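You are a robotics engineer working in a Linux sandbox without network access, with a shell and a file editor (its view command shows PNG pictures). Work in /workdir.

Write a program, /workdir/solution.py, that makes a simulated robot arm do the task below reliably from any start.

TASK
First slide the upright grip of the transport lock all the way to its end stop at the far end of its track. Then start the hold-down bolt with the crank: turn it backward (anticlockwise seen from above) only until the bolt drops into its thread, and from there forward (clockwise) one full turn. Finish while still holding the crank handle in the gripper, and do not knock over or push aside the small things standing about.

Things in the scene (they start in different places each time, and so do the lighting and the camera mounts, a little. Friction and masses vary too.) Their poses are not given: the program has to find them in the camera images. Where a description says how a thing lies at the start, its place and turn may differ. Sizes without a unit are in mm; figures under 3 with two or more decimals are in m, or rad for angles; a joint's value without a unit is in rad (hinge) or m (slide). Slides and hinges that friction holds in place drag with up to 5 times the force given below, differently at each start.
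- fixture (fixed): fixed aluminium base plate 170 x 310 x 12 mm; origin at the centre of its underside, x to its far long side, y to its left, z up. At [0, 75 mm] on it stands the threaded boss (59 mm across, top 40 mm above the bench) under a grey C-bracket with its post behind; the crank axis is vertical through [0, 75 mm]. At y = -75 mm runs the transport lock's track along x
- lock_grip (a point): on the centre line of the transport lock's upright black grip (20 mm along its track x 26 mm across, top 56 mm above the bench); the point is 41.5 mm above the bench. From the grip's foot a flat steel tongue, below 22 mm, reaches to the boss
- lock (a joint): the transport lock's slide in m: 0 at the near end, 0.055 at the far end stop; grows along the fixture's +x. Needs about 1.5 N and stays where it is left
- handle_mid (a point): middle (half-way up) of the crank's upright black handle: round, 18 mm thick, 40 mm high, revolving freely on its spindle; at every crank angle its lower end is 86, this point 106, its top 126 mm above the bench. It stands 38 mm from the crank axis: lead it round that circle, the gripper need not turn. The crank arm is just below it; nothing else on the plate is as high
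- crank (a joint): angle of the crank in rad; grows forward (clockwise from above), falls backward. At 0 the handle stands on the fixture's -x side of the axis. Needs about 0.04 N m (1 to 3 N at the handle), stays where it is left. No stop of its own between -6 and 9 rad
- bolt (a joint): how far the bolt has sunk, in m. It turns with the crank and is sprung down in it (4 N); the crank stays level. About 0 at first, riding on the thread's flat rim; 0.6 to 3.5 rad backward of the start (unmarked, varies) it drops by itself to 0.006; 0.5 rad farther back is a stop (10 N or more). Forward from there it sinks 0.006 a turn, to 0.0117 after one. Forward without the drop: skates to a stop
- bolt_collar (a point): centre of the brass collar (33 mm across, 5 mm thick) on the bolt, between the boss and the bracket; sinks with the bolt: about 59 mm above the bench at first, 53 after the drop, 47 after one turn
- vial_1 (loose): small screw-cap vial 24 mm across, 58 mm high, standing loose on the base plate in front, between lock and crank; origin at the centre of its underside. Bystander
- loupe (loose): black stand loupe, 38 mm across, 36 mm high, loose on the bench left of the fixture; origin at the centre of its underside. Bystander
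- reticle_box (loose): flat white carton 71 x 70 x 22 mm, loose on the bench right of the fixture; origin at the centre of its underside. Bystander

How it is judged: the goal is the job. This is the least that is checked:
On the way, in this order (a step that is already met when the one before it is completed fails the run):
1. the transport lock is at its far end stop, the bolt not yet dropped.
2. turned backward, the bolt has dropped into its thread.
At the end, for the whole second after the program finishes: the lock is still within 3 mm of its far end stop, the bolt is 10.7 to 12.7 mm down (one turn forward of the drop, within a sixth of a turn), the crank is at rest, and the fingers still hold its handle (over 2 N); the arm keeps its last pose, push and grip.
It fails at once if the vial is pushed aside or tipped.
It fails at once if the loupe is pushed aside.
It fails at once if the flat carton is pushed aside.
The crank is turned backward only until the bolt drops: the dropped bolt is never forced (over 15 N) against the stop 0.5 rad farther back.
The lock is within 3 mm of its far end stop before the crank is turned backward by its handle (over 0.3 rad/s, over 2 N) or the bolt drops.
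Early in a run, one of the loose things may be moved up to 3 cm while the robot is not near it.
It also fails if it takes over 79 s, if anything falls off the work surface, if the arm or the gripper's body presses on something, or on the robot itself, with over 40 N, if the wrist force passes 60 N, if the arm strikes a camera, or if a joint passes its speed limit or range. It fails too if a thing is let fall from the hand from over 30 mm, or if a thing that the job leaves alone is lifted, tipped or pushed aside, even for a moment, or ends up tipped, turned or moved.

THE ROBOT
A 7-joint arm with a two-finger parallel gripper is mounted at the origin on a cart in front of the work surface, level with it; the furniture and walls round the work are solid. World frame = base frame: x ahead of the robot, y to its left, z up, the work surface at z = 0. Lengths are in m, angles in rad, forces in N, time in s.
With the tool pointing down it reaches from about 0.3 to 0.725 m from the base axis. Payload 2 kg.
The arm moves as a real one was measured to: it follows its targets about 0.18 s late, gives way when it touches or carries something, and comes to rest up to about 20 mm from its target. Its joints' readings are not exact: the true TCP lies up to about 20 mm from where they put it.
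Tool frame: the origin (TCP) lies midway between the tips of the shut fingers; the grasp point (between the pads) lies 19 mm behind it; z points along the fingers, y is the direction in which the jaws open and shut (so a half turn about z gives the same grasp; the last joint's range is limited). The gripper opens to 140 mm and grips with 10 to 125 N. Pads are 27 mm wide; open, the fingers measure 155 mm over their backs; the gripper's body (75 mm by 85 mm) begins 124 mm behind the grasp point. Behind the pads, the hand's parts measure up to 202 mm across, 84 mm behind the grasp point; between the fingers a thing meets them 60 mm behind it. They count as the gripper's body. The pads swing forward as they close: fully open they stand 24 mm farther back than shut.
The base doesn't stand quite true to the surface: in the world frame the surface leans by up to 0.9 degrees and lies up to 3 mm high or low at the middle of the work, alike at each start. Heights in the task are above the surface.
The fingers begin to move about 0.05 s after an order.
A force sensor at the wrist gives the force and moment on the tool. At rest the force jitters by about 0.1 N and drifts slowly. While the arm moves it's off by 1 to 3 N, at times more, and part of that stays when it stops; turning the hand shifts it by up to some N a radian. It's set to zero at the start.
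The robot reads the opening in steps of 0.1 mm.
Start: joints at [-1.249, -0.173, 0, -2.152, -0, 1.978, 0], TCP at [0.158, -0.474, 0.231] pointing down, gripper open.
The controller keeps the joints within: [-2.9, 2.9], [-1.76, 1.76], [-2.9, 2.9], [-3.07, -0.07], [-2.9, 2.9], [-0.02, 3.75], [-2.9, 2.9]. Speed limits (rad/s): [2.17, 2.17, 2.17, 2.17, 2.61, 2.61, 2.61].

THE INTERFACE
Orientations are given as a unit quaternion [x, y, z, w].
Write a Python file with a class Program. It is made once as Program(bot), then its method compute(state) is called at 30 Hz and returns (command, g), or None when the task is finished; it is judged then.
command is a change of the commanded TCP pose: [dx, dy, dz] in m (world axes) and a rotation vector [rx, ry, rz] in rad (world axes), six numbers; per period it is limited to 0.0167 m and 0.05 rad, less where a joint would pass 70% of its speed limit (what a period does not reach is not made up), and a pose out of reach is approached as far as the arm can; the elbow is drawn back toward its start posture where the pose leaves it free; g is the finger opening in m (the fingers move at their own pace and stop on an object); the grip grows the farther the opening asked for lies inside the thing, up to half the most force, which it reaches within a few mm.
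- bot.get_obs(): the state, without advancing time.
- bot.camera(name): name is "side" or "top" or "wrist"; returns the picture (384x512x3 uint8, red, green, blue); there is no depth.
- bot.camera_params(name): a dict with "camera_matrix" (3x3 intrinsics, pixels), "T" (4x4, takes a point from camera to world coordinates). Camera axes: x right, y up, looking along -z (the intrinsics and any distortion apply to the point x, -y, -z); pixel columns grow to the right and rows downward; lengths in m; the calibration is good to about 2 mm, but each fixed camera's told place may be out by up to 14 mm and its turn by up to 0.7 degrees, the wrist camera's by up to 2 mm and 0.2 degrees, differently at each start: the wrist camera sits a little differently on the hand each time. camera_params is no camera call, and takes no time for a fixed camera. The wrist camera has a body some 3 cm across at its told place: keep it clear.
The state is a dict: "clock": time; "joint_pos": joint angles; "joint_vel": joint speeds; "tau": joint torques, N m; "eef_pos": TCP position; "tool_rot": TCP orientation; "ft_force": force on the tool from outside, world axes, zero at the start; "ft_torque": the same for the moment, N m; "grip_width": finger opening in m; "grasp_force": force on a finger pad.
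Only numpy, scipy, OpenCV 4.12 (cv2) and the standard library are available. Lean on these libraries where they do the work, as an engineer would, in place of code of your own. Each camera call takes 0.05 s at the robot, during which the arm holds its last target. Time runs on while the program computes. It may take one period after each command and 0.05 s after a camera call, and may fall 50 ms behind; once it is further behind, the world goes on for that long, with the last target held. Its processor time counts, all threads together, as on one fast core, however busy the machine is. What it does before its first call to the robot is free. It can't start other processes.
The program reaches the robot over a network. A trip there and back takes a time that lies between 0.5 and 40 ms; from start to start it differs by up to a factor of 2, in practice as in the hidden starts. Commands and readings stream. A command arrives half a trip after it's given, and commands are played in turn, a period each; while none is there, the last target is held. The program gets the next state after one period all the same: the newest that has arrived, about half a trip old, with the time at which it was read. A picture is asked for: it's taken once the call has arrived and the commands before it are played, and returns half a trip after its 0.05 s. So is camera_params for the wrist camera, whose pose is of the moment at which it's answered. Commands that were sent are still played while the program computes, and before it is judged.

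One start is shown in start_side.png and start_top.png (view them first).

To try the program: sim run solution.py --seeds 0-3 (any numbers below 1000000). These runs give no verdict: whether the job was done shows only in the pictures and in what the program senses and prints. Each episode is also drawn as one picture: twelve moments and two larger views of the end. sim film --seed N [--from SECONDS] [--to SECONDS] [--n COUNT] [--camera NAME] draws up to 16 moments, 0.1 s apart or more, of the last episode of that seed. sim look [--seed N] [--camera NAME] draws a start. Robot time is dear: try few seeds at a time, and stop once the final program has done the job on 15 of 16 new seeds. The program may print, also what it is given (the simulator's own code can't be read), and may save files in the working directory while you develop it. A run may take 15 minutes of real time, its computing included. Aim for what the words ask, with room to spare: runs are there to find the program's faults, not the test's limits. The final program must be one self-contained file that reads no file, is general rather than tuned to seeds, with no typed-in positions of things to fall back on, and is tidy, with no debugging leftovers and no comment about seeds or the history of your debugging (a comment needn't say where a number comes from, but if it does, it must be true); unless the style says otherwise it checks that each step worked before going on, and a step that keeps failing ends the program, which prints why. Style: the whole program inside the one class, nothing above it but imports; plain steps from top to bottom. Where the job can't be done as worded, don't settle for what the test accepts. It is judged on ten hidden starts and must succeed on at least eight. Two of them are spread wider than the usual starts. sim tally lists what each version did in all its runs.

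```bash
cd /workdir; ls -la; sim --help; nproc; python3 -c "import cv2,scipy,numpy;print(cv2.__version__,scipy.__version__,numpy.__version__)"
```

View /workdir/start_side.png

View /workdir/start_top.png

```text
total 628
drwxr-xr-x  3 agent agent   4096 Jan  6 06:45 .
drwxr-xr-x 23 root  root    4096 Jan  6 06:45 ..
drwxr-xr-x  2 agent agent   4096 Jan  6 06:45 pics
-rw-r--r--  1 agent agent 283959 Jan  1  1970 start_side.png
-rw-r--r--  1 agent agent 341709 Jan  1  1970 start_top.png
usage: sim [-h] {run,look,film,tally} ...

positional arguments:
  {run,look,film,tally}

options:
  -h, --help            show this help message and exit
4
4.12.0 1.16.1 2.3.5
```

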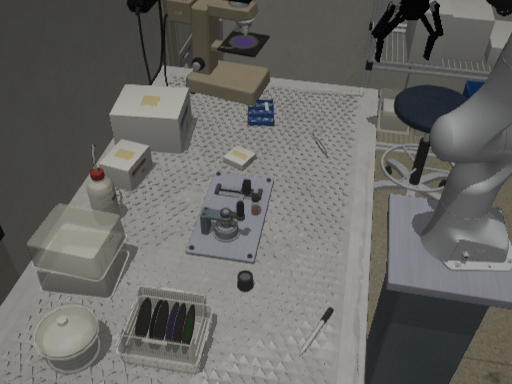

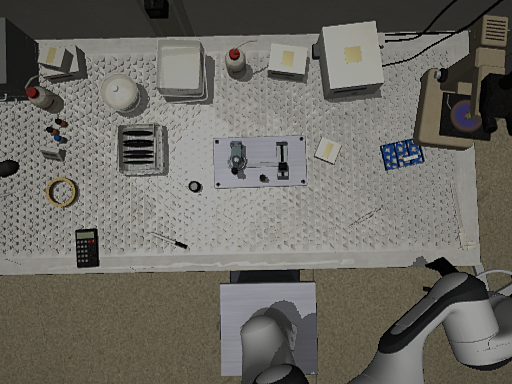

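```bash
cd /workdir; for c in run look film tally; do sim $c --help; done; ls pics; for s in 1 2 3; do sim look --seed $s; done; sim look --seed 1 --camera wrist
```

```text
usage: sim run [-h] [--seeds SEEDS] [--film] program

positional arguments:
  program

options:
  -h, --help     show this help message and exit
  --seeds SEEDS
  --film
usage: sim look [-h] [--seed SEED] [--camera CAMERA]

options:
  -h, --help       show this help message and exit
  --seed SEED
  --camera CAMERA
usage: sim film [-h] [--seed SEED] [--from START] [--to STOP] [--n N]
                [--camera CAMERA]

options:
  -h, --help       show this help message and exit
  --seed SEED
  --from START
  --to STOP
  --n N
  --camera CAMERA
usage: sim tally [-h] [program]

positional arguments:
  program

options:
  -h, --help  show this help message and exit
picture: /workdir/pics/look_1.png
picture: /workdir/pics/look_2.png
picture: /workdir/pics/look_3.png
picture: /workdir/pics/look_4.png
```

View /workdir/pics/look_1.png

View /workdir/pics/look_2.png

View /workdir/pics/look_3.png

View /workdir/pics/look_4.png

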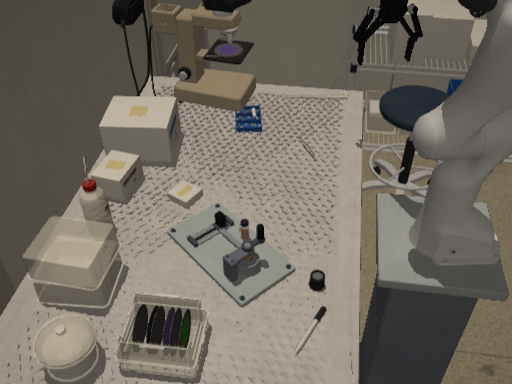

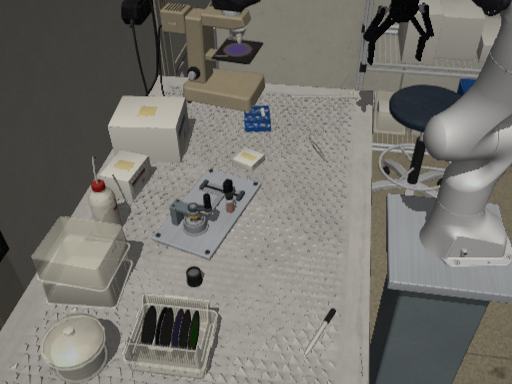

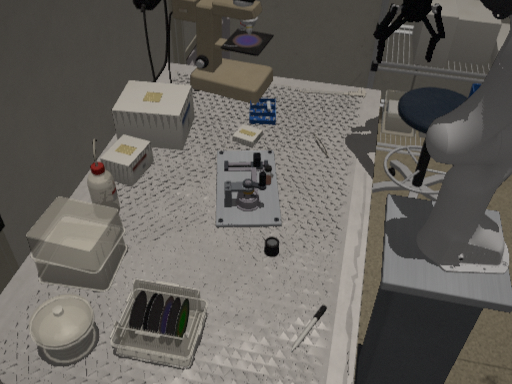

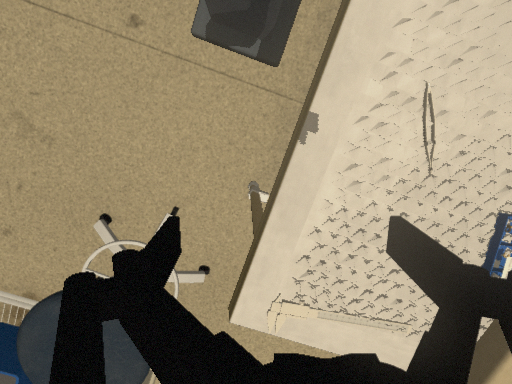

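```bash
cd /workdir; mkdir -p d; cat > probe1.py <<'E'
import numpy as np, cv2, pickle, time
from scipy.spatial.transform import Rotation as R
class Program:
    def __init__(s,bot):
        s.bot=bot; s.g=s.run(); s.log=[]; s.shots=[]
    def compute(s,st):
        s.st=st
        if not hasattr(s,'p'): s.p=np.array(st['eef_pos']); s.R=R.from_quat(st['tool_rot'])
        s.log.append((dict(st),s.p.copy(),s.R.as_quat()))
        return next(s.g,None)
    def move(s,p,r,T,g):
        p0=s.p.copy(); r0=s.R; rv=(r*r0.inv()).as_rotvec(); n=int(T*30)
        for i in range(1,n+1):
            u=i/n; u=u*u*(3-2*u)
            pn=p0+(np.array(p)-p0)*u; rn=R.from_rotvec(rv*u)*r0
            c=np.r_[pn-s.p,(rn*s.R.inv()).as_rotvec()]; s.p=pn; s.R=rn
            yield c,g
    def wait(s,T,g):
        for i in range(int(T*30)): yield np.zeros(6),g
    def shot(s,n):
        im=s.bot.camera(n); cp=s.bot.camera_params(n); s.shots.append((n,im,cp,dict(s.bot.get_obs())))
    def run(s):
        np.set_printoptions(precision=4,suppress=True)
        print(s.st)
        for n in('top','side','wrist'): s.shot(n); print(n,s.shots[-1][2])
        T=np.array(s.shots[-1][2]['T']); print('cam in tool',s.R.inv().apply(T[:3,3]-s.p), s.R.inv().as_matrix()@T[:3,:3]); print(s.R.as_matrix())
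        down=lambda y:R.from_euler('z',y)*R.from_euler('x',np.pi)
        yield from s.move([.35,-.3,.3],down(-.6),2,.14)
        for p,y,g in(([.5,0,.3],0,.14),([.5,0,.22],0,.14),([.5,0,.22],0,.04),([.5,0,.22],-1.2,.04),([.5,0,.22],1.2,.0)):
            yield from s.move(p,down(y),2.5,g); yield from s.wait(1,g); s.shot('wrist')
            print(s.p,s.st['eef_pos'],(R.from_quat(s.st['tool_rot'])*s.R.inv()).as_rotvec(),s.st['ft_force'],s.st['joint_pos'])
        s.shot('side');s.shot('top')
        pickle.dump((s.log,s.shots),open('d/p1_%d.pkl'%(time.time()*10%1e7),'wb'))
E
time sim run probe1.py --seeds 1; ls d pics
```

```text
seed 1: ran (21.49 s)
  peaks (forces smoothed over 0.04 s; joint_speed as a share of its limit): {'wrist_N': 0.83, 'joint_speed': 0.55}
  printed:
    {'clock': 0.0, 'joint_pos': array([-1.249 , -0.1677,  0.    , -2.1511,  0.    ,  1.9785, -0.    ]), 'joint_vel': array([-0.0029, -0.    ,  0.004 ,  0.0029,  0.0022,  0.0027,  0.0015]), 'tau': array([  0.1517, -26.4537,  -0.02  ,  24.2707,   0.6642,   2.637 ,
            -0.0281]), 'eef_pos': array([ 0.1581, -0.4741,  0.2286]), 'tool_rot': array([ 0.8113, -0.5847, -0.002 , -0.0014]), 'ft_force': array([0., 0., 0.]), 'ft_torque': array([ 0.0021, -0.0047,  0.0014]), 'grasp_force': 0.0, 'grip_width': 0.139932}
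    top {'camera_matrix': array([[420.159 ,   0.    , 256.3765],
           [  0.    , 420.159 , 185.2775],
           [  0.    ,   0.    ,   1.    ]]), 'T': array([[-0.019 ,  0.9992, -0.0343,  0.4049],
           [-0.9998, -0.0189,  0.0023,  0.0385],
           [ 0.0016,  0.0344,  0.9994,  1.3951],
           [ 0.    ,  0.    ,  0.    ,  1.    ]])}
    side {'camera_matrix': array([[528.4659,   0.    , 256.6387],
           [  0.    , 528.4659, 198.9723],
           [  0.    ,   0.    ,   1.    ]]), 'T': array([[-0.9885,  0.1038, -0.1098,  0.3141],
           [-0.1511, -0.6622,  0.7339,  0.9987],
           [ 0.0034,  0.7421,  0.6703,  0.9873],
           [ 0.    ,  0.    ,  0.    ,  1.    ]])}
    wrist {'camera_matrix': array([[315.0758,   0.    , 251.3408],
           [  0.    , 315.0758, 188.6493],
           [  0.    ,   0.    ,   1.    ]]), 'T': array([[ 0.9483, -0.3086, -0.0743,  0.1102],
           [ 0.3174,  0.9216,  0.2234, -0.4065],
           [-0.0004, -0.2355,  0.9719,  0.4537],
           [ 0.    ,  0.    ,  0.    ,  1.    ]])}
    cam in tool [-0.0803  0.024  -0.2247] [[-0.0012 -0.9707 -0.2402]
     [-1.      0.0012 -0.0002]
     [ 0.0005  0.2402 -0.9707]]
    [[ 0.3163 -0.9487 -0.0015]
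     [-0.9487 -0.3163  0.0046]
     [-0.0049 -0.     -1.    ]]
    [0.5 0.  0.3] [0.4961 0.0014 0.2971] [ 0.0117 -0.0056  0.0149] [0.0908 0.4724 0.2938] [-0.2608 -0.2201  0.2316 -2.0259  0.0639  1.8162 -0.0648]
    [0.5  0.   0.22] [0.4963 0.0018 0.2224] [0.0146 0.0125 0.0143] [0.1525 0.5137 0.1416] [-0.0851 -0.1668  0.0757 -2.1643  0.0294  1.985  -0.0368]
    [0.5  0.   0.22] [0.4963 0.0017 0.2225] [0.0143 0.0122 0.0142] [0.2074 0.4024 0.1697] [-0.0372 -0.1668  0.0302 -2.1643  0.0209  1.9851 -0.0302]
    [0.5  0.   0.22] [0.4961 0.0018 0.2218] [0.0069 0.0138 0.0158] [-0.174   0.0272 -0.128 ] [-0.0493 -0.1655  0.0463 -2.1643  0.0157  1.9851  1.1741]
    [0.5  0.   0.22] [0.4962 0.0029 0.2214] [ 0.017   0.0142 -0.0194] [ 0.0134  0.3099 -0.0702] [ 0.0817 -0.1649 -0.0824 -2.1643  0.004   1.9859 -1.1817]
seed 1 drawn, picture: /workdir/pics/film_1_1.png
1 run
d:
p1_2180391.pkl

pics:
film_1_1.png
look_1.png
look_2.png
look_3.png
look_4.png

real	0m56.784s
user	0m0.041s
sys	0m0.012s
```

```bash
cd /workdir; python3 -c "
import pickle,glob,cv2,numpy as np
l,s=pickle.load(open(glob.glob('d/p1*')[0],'rb'))
ims=[x[1][...,::-1] for x in s[3:]]
cv2.imwrite('v.png',np.vstack([np.hstack(ims[:3]),np.hstack(ims[3:6])]))
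cv2.imwrite('v2.png',cv2.resize(ims[2],None,fx=3,fy=3,interpolation=cv2.INTER_CUBIC))
"
```

View /workdir/v.png

View /workdir/v2.png

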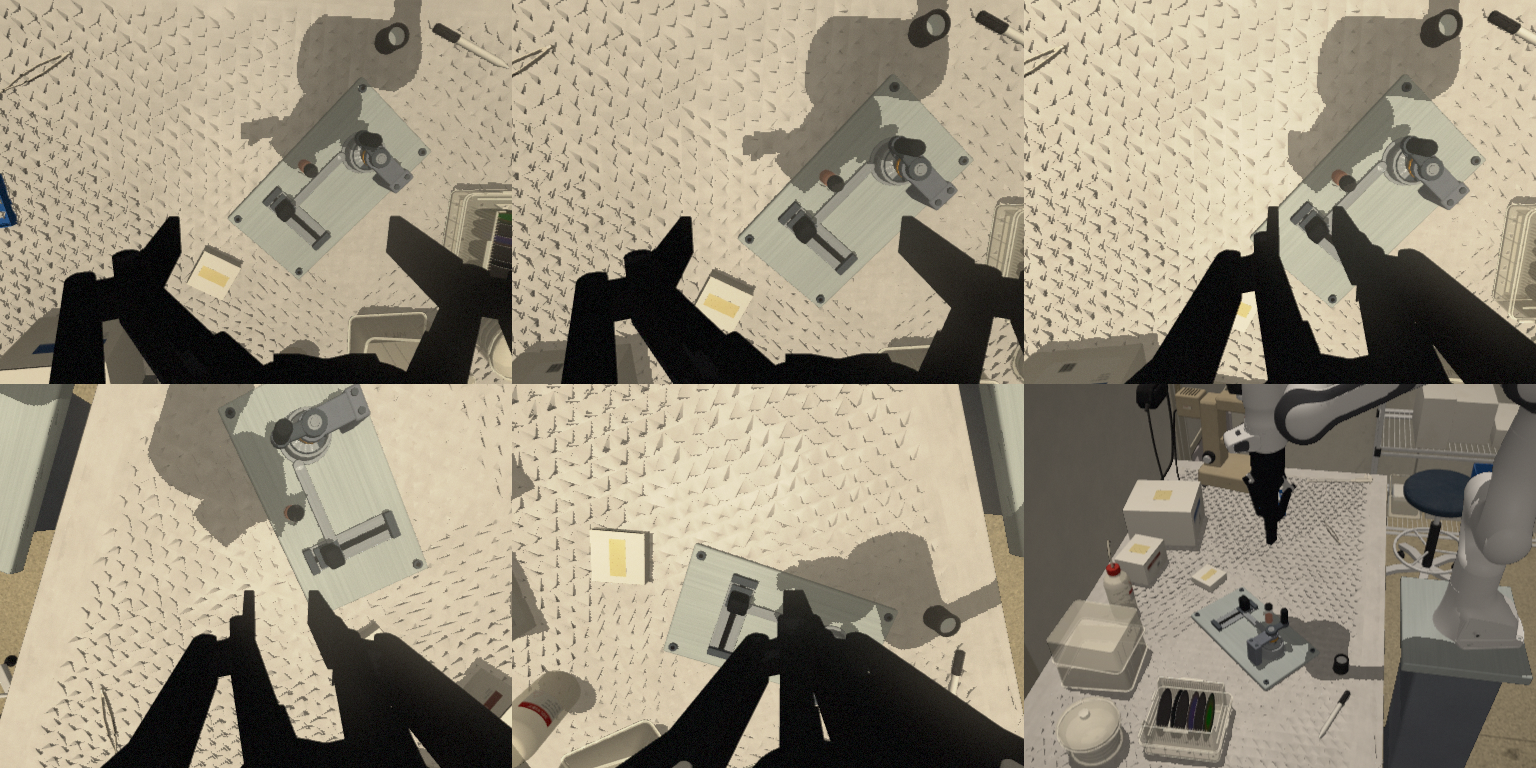

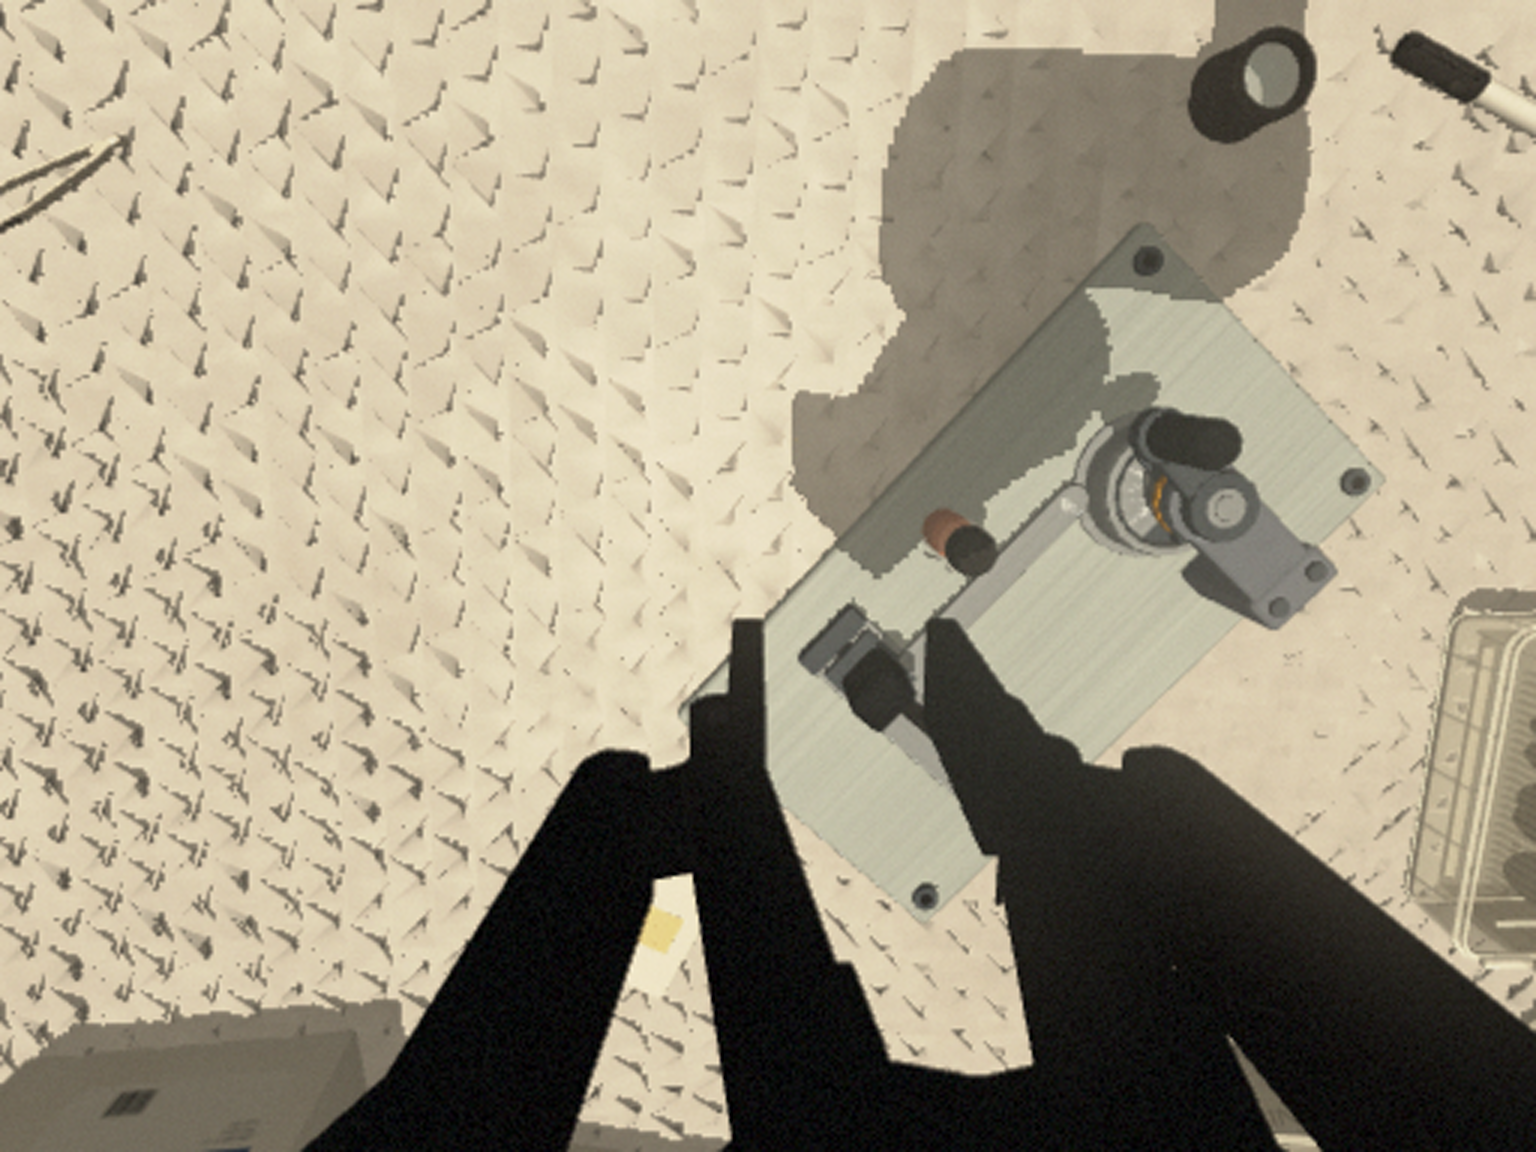

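```bash
cd /workdir; cat > u.py <<'E'
import pickle,glob,cv2,numpy as np
from scipy.spatial.transform import Rotation as R
np.set_printoptions(precision=4,suppress=True,linewidth=160)
F=np.diag([1,-1,-1,1.])
def proj(cp,P):
    M=np.linalg.inv(cp['T']@F); q=(np.atleast_2d(P)@M[:3,:3].T+M[:3,3])@cp['camera_matrix'].T
    return q[:,:2]/q[:,2:]
def back(cp,uv,z):
    T=cp['T']@F; d=np.c_[np.atleast_2d(uv),np.ones(len(np.atleast_2d(uv)))]@np.linalg.inv(cp['camera_matrix']).T@T[:3,:3].T
    return T[:3,3]+d*((z-T[2,3])/d[:,2:])
def rect(im,cp,x0,x1,y0,y1,z,s):
    W=np.array([[x1,y1,z],[x1,y0,z],[x0,y0,z],[x0,y1,z]]); w,h=int((y1-y0)*s),int((x1-x0)*s)
    H=cv2.getPerspectiveTransform(proj(cp,W).astype('f4'),np.float32([[0,0],[w,0],[w,h],[0,h]]))
    return cv2.warpPerspective(im,H,(w,h),flags=cv2.INTER_CUBIC)
E
python3 -c "
from u import *
l,s=pickle.load(open(glob.glob('d/p1*')[0],'rb'))
for n,im,cp,st in s[2:8]:
    r=R.from_quat(st['tool_rot']);T=cp['T'];print(r.inv().apply(T[:3,3]-st['eef_pos']),(r.inv()*R.from_matrix(T[:3,:3])).as_rotvec())
o=[rect(s[i][1],s[i][2],.25,.75,-.25,.25,.012,1000)[...,::-1] for i in (0,1,3,4,6,7)]
cv2.imwrite('v.png',np.vstack([np.hstack(o[:3]),np.hstack(o[3:])]))
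import matplotlib; matplotlib.use('Agg')
"
for s in 4 5 6 7 8 9 10 11 12 13 14 15; do sim look --seed $s --camera top; done
```

View /workdir/v.png

```text
[-0.0803  0.024  -0.2247] [ 2.0911 -2.0937 -0.2547]
[-0.0803  0.024  -0.2247] [ 2.0911 -2.0937 -0.2547]
[-0.0803  0.024  -0.2247] [ 2.0911 -2.0937 -0.2547]
[-0.0803  0.024  -0.2247] [ 2.0911 -2.0937 -0.2547]
[-0.0803  0.024  -0.2247] [ 2.0911 -2.0937 -0.2547]
[-0.0803  0.024  -0.2247] [ 2.0911 -2.0937 -0.2547]
picture: /workdir/pics/look_5.png
picture: /workdir/pics/look_6.png
picture: /workdir/pics/look_7.png
picture: /workdir/pics/look_8.png
picture: /workdir/pics/look_9.png
picture: /workdir/pics/look_10.png
picture: /workdir/pics/look_11.png
picture: /workdir/pics/look_12.png
picture: /workdir/pics/look_13.png
picture: /workdir/pics/look_14.png
picture: /workdir/pics/look_15.png
picture: /workdir/pics/look_16.png
Traceback (most recent call last):
  File "<string>", line 8, in <module>
    import matplotlib; matplotlib.use('Agg')
    ^^^^^^^^^^^^^^^^^
ModuleNotFoundError: No module named 'matplotlib'
```

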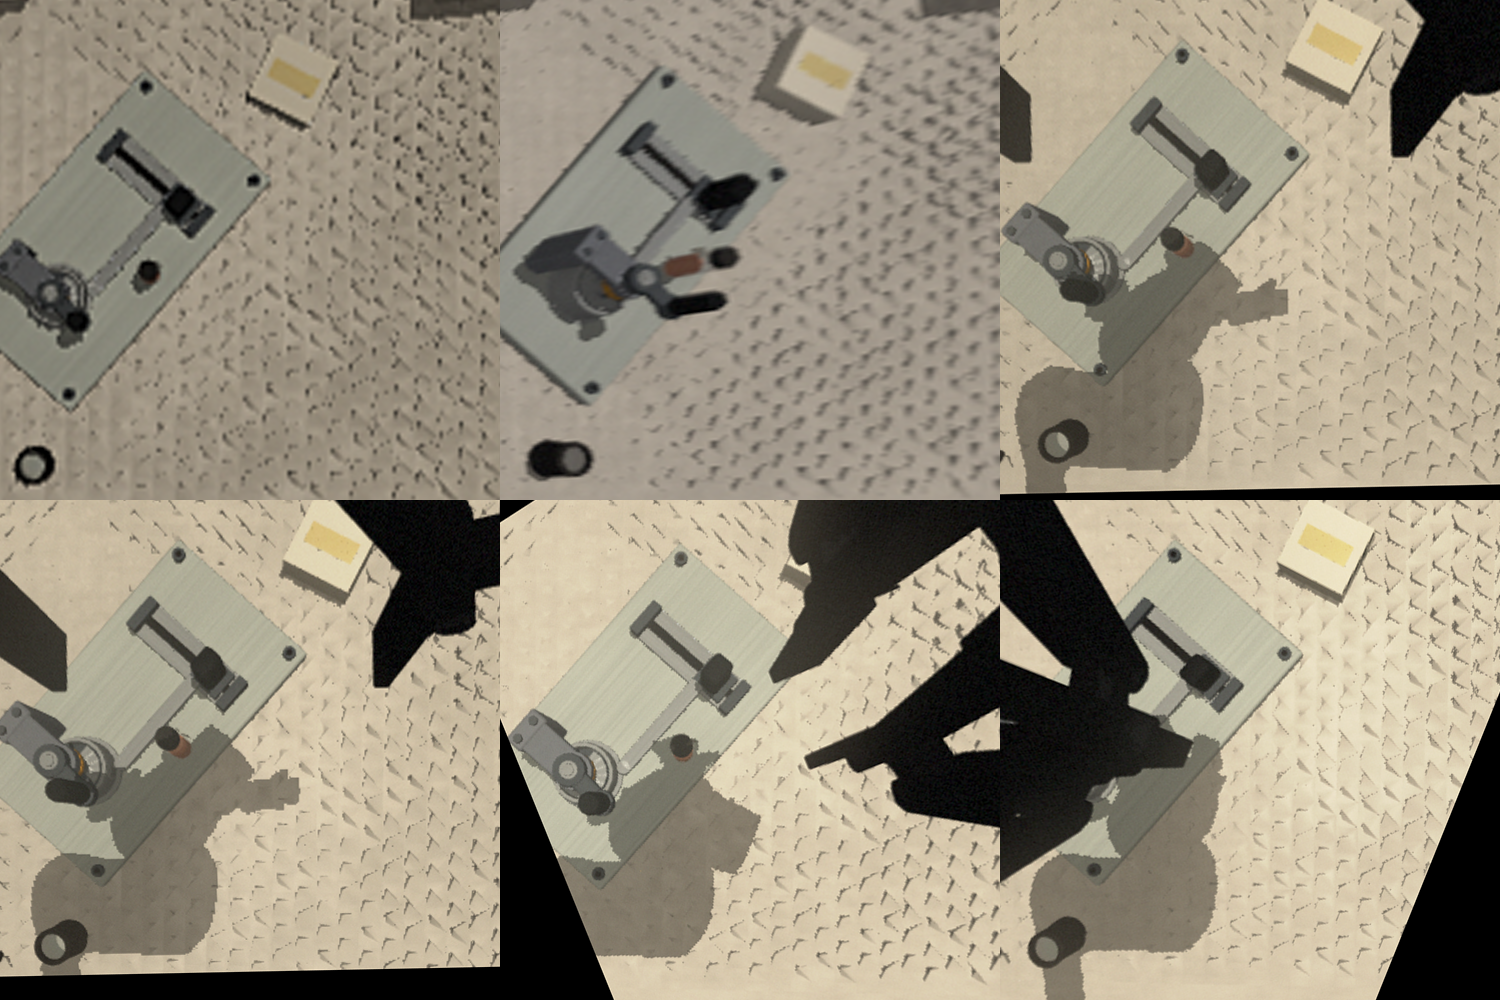

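```bash
cd /workdir; python3 -c "
from u import *
o=[cv2.resize(cv2.imread('pics/look_%d.png'%i)[80:250,150:370],None,fx=2,fy=2,interpolation=cv2.INTER_CUBIC) for i in range(5,17)]
cv2.imwrite('v.png',np.vstack([np.hstack(o[i:i+4]) for i in (0,4,8)]))
l,s=pickle.load(open(glob.glob('d/p1*')[0],'rb'))
print(back(s[4][2],[[382,86.5],[451.5,160.5],[308,299],[237,238]],.012))
"
```

View /workdir/v.png

```text
[[ 0.3798  0.1525  0.012 ]
 [ 0.4772  0.2616  0.012 ]
 [ 0.6959  0.0718  0.012 ]
 [ 0.5961 -0.0388  0.012 ]]
```

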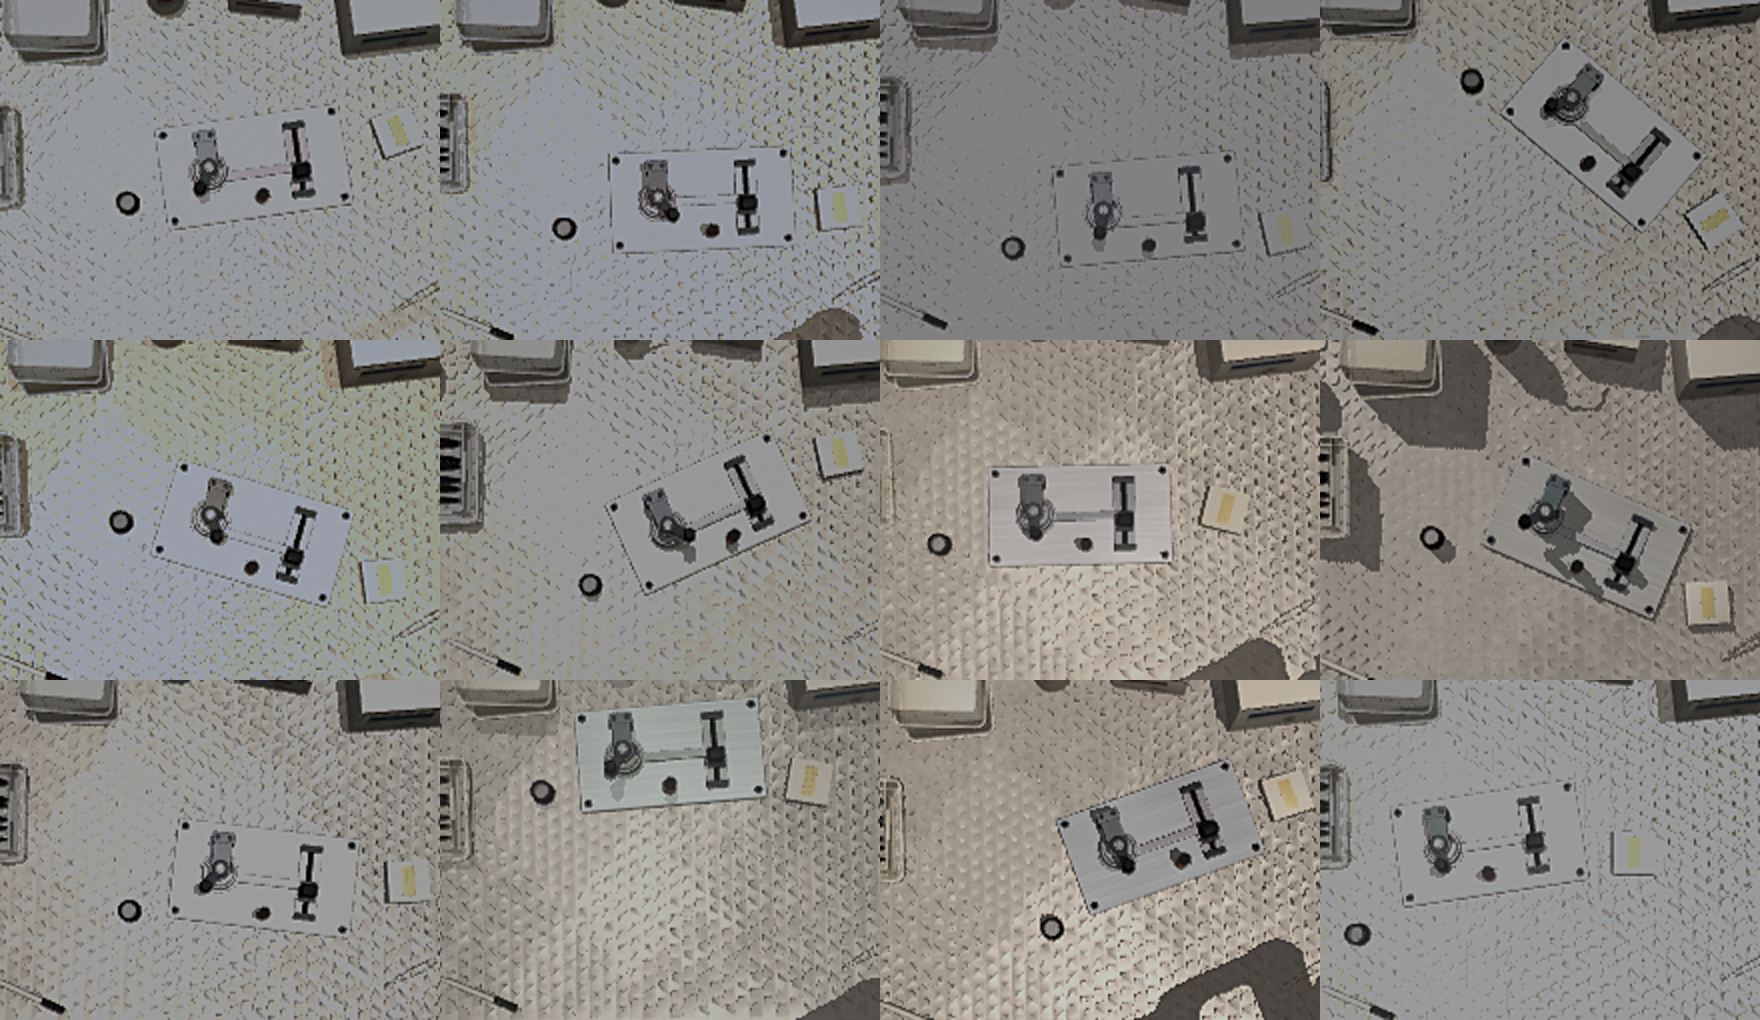

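```bash
cd /workdir; python3 - <<'E'
s=open('probe1.py').read()
s=s[:s.index("    def run(s)")]+'''    def run(s):
        down=lambda y,t=0:R.from_euler('z',y)*R.from_euler('y',-t)*R.from_euler('x',np.pi)
        Y=np.radians(48.3); W=lambda p:R.from_euler('z',Y).apply(p)+[.537,.112,0]
        yield from s.move([.35,-.3,.3],down(-.6),1.5,.14)
        T=2.5
        for p,y,t,g in(([.09,0,.17],0,0,.14),([.03,0,.17],0,0,.14),([0,.075,.16],0,.3,.14),([-.02,.075,.155],0,.55,.14),([0,.113,.155],0,.55,.02),([.038,.075,.155],0,.55,.02),([0,.037,.155],0,.55,.02),([0,.05,.155],0,.8,.14),([0,-.075,.16],0,.3,.14),([0,-.075,.10],0,0,.14),([0,-.075,.10],-1.57,0,.1)):
            yield from s.move(W(p),down(Y+y,t),T,g); yield from s.wait(.6,g); s.shot('wrist'); T=1.5 
            print(np.round(s.st['eef_pos']-s.p,4),np.round(s.st['ft_force'],1),np.round(s.st['joint_pos'],2))
        pickle.dump((s.log,s.shots),open('d/p2.pkl','wb'))
'''
open('probe2.py','w').write(s)
E
sim run probe2.py --seeds 1;python3 -c "
from u import *
l,s=pickle.load(open('d/p2.pkl','rb'))
o=[x[1][...,::-1] for x in s]; o.append(o[0]*0)
cv2.imwrite('v.png',np.vstack([np.hstack(o[i:i+4]) for i in (0,4,8)]))
"
```

View /workdir/v.png

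```text
seed 1: ran (27.72 s)
  peaks (forces smoothed over 0.04 s; joint_speed as a share of its limit): {'wrist_N': 1.3, 'joint_speed': 0.57}
  printed:
    [-0.0034 -0.0014 -0.0039] [0.1 0.5 0.1] [-0.03  0.24  0.34 -1.82 -0.09  2.05 -0.48]
    [ 0.0019 -0.0021 -0.0036] [0.1 0.8 0. ] [ 0.09  0.12  0.15 -1.97 -0.03  2.07 -0.58]
    [-0.0004 -0.0022 -0.0038] [-0.2  0.7  0.1] [ 0.21 -0.27  0.03 -2.53  0.28  2.47 -0.79]
    [-0.0011 -0.0021 -0.0051] [0.3 0.6 0. ] [ 0.39 -0.42 -0.22 -2.78  0.6   2.71 -1.17]
    [ 0.0002 -0.0037 -0.0056] [-0.   0.7  0.3] [ 0.46 -0.44 -0.17 -2.81  0.62  2.77 -1.11]
    [-0.0089 -0.003  -0.0028] [-0.2  0.2  0.1] [ 0.51 -0.3  -0.24 -2.69  0.65  2.78 -1.13]
    [-0.0008 -0.004  -0.0079] [-0.2  0.7  0.1] [ 0.45 -0.3  -0.3  -2.68  0.65  2.75 -1.25]
    [ 0.0016 -0.0012 -0.0048] [0.1 0.1 0.1] [ 0.59 -0.36 -0.47 -2.75  1.3   2.78 -1.91]
    [-0.0005  0.0009 -0.003 ] [-0.1  0.6  0.2] [ 0.19 -0.01 -0.18 -2.24  0.36  2.43 -1.09]
    [-0.0003  0.0016 -0.0033] [-0.1  0.7  0.1] [ 0.17  0.23 -0.08 -2.02  0.04  2.27 -0.79]
    [ 0.0002  0.0005 -0.0025] [ 0.4  0.2 -0.2] [ 0.23  0.23 -0.14 -2.02  0.04  2.27  0.77]
seed 1 drawn, picture: /workdir/pics/film_2_1.png
1 run
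```

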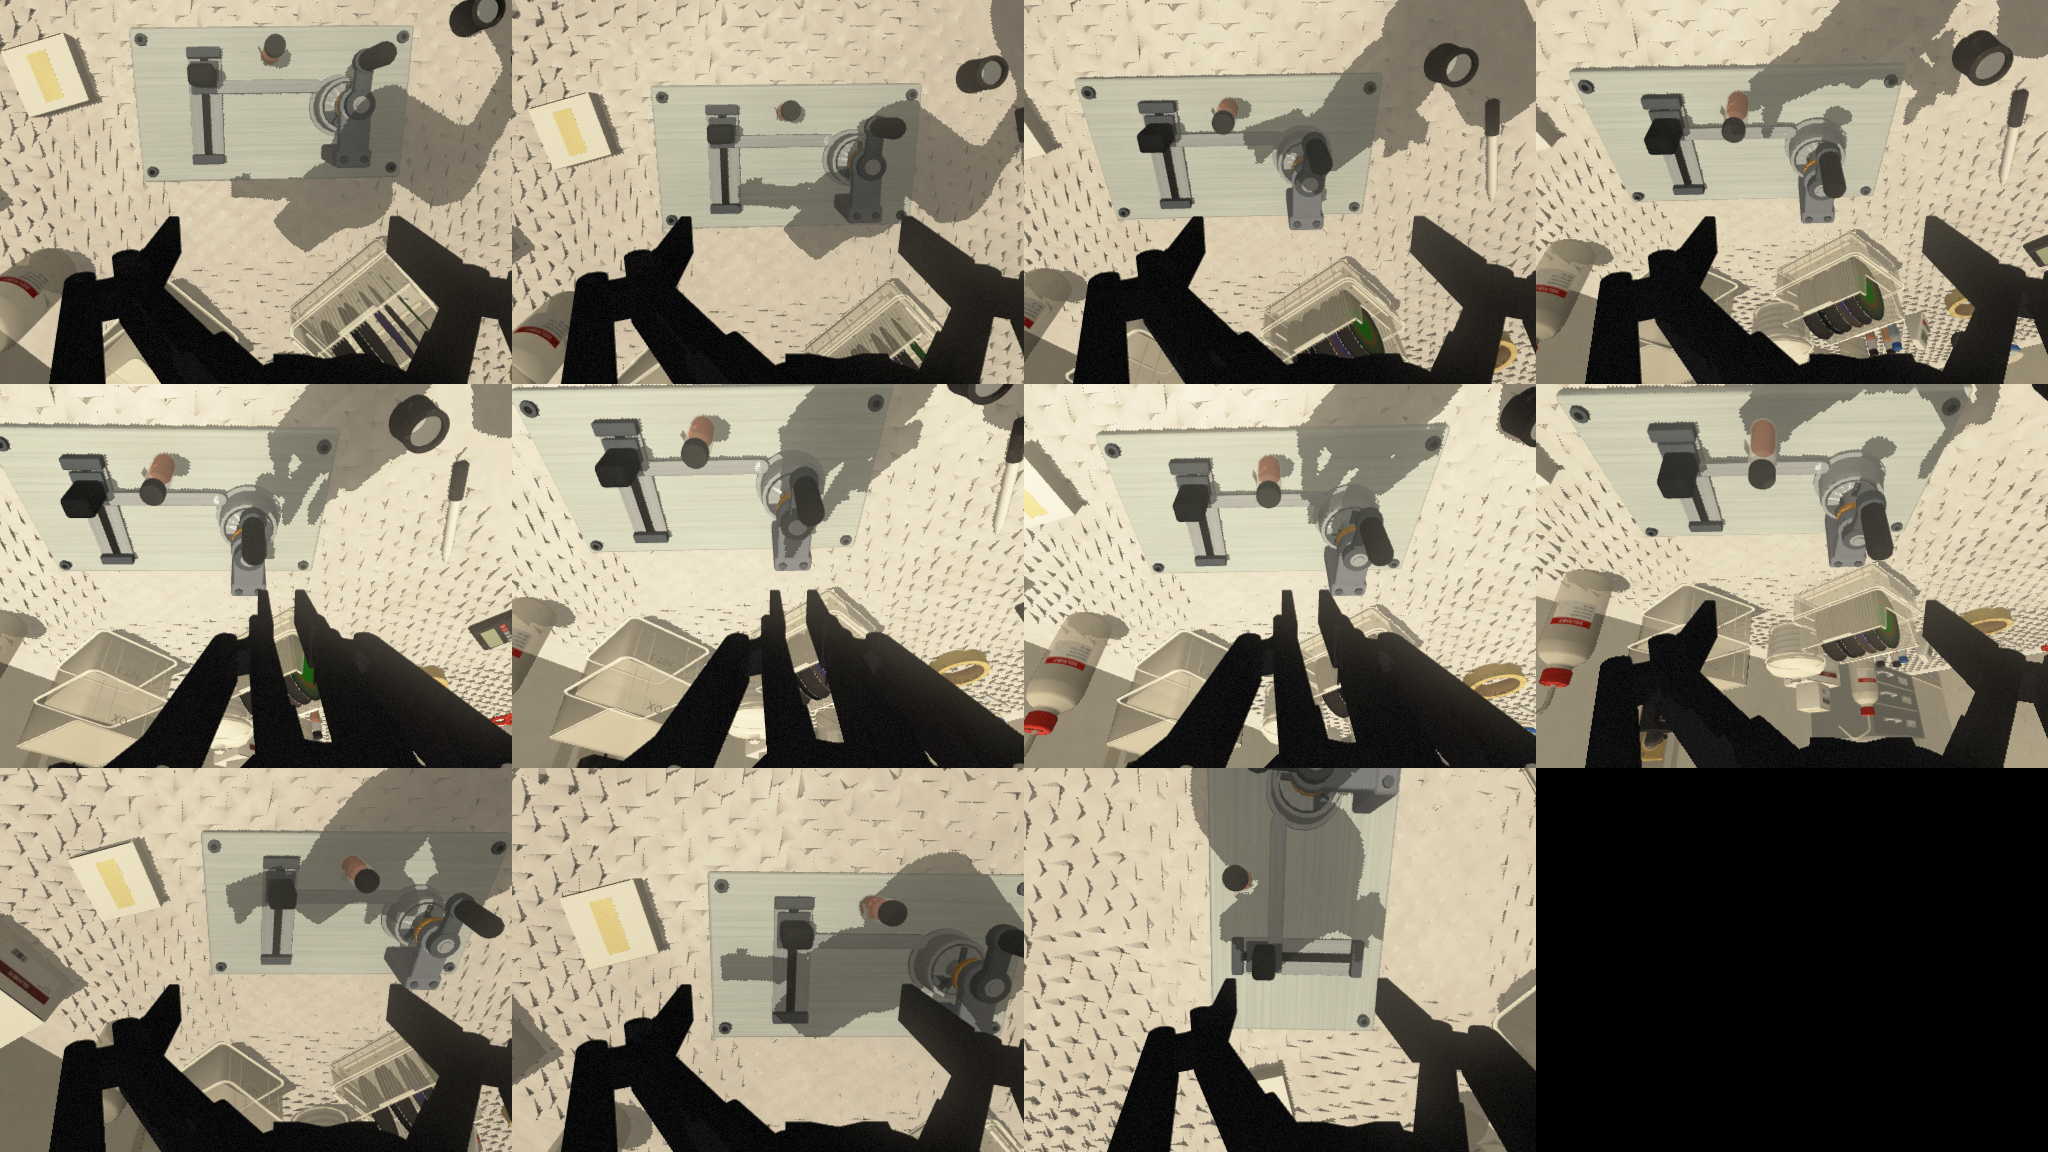

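```bash
cd /workdir; python3 -c "
from u import *
l,s=pickle.load(open('d/p2.pkl','rb'))
o=[cv2.resize(s[i][1][y:y+160,x:x+160,::-1],None,fx=4,fy=4,interpolation=cv2.INTER_CUBIC) for i,x,y in ((0,270,25),(4,170,60),(5,200,40),(6,250,60),(7,230,40),(9,352,120))]
cv2.imwrite('v.png',np.vstack([np.hstack(o[i:i+3]) for i in (0,3)]))
"
```

View /workdir/v.png

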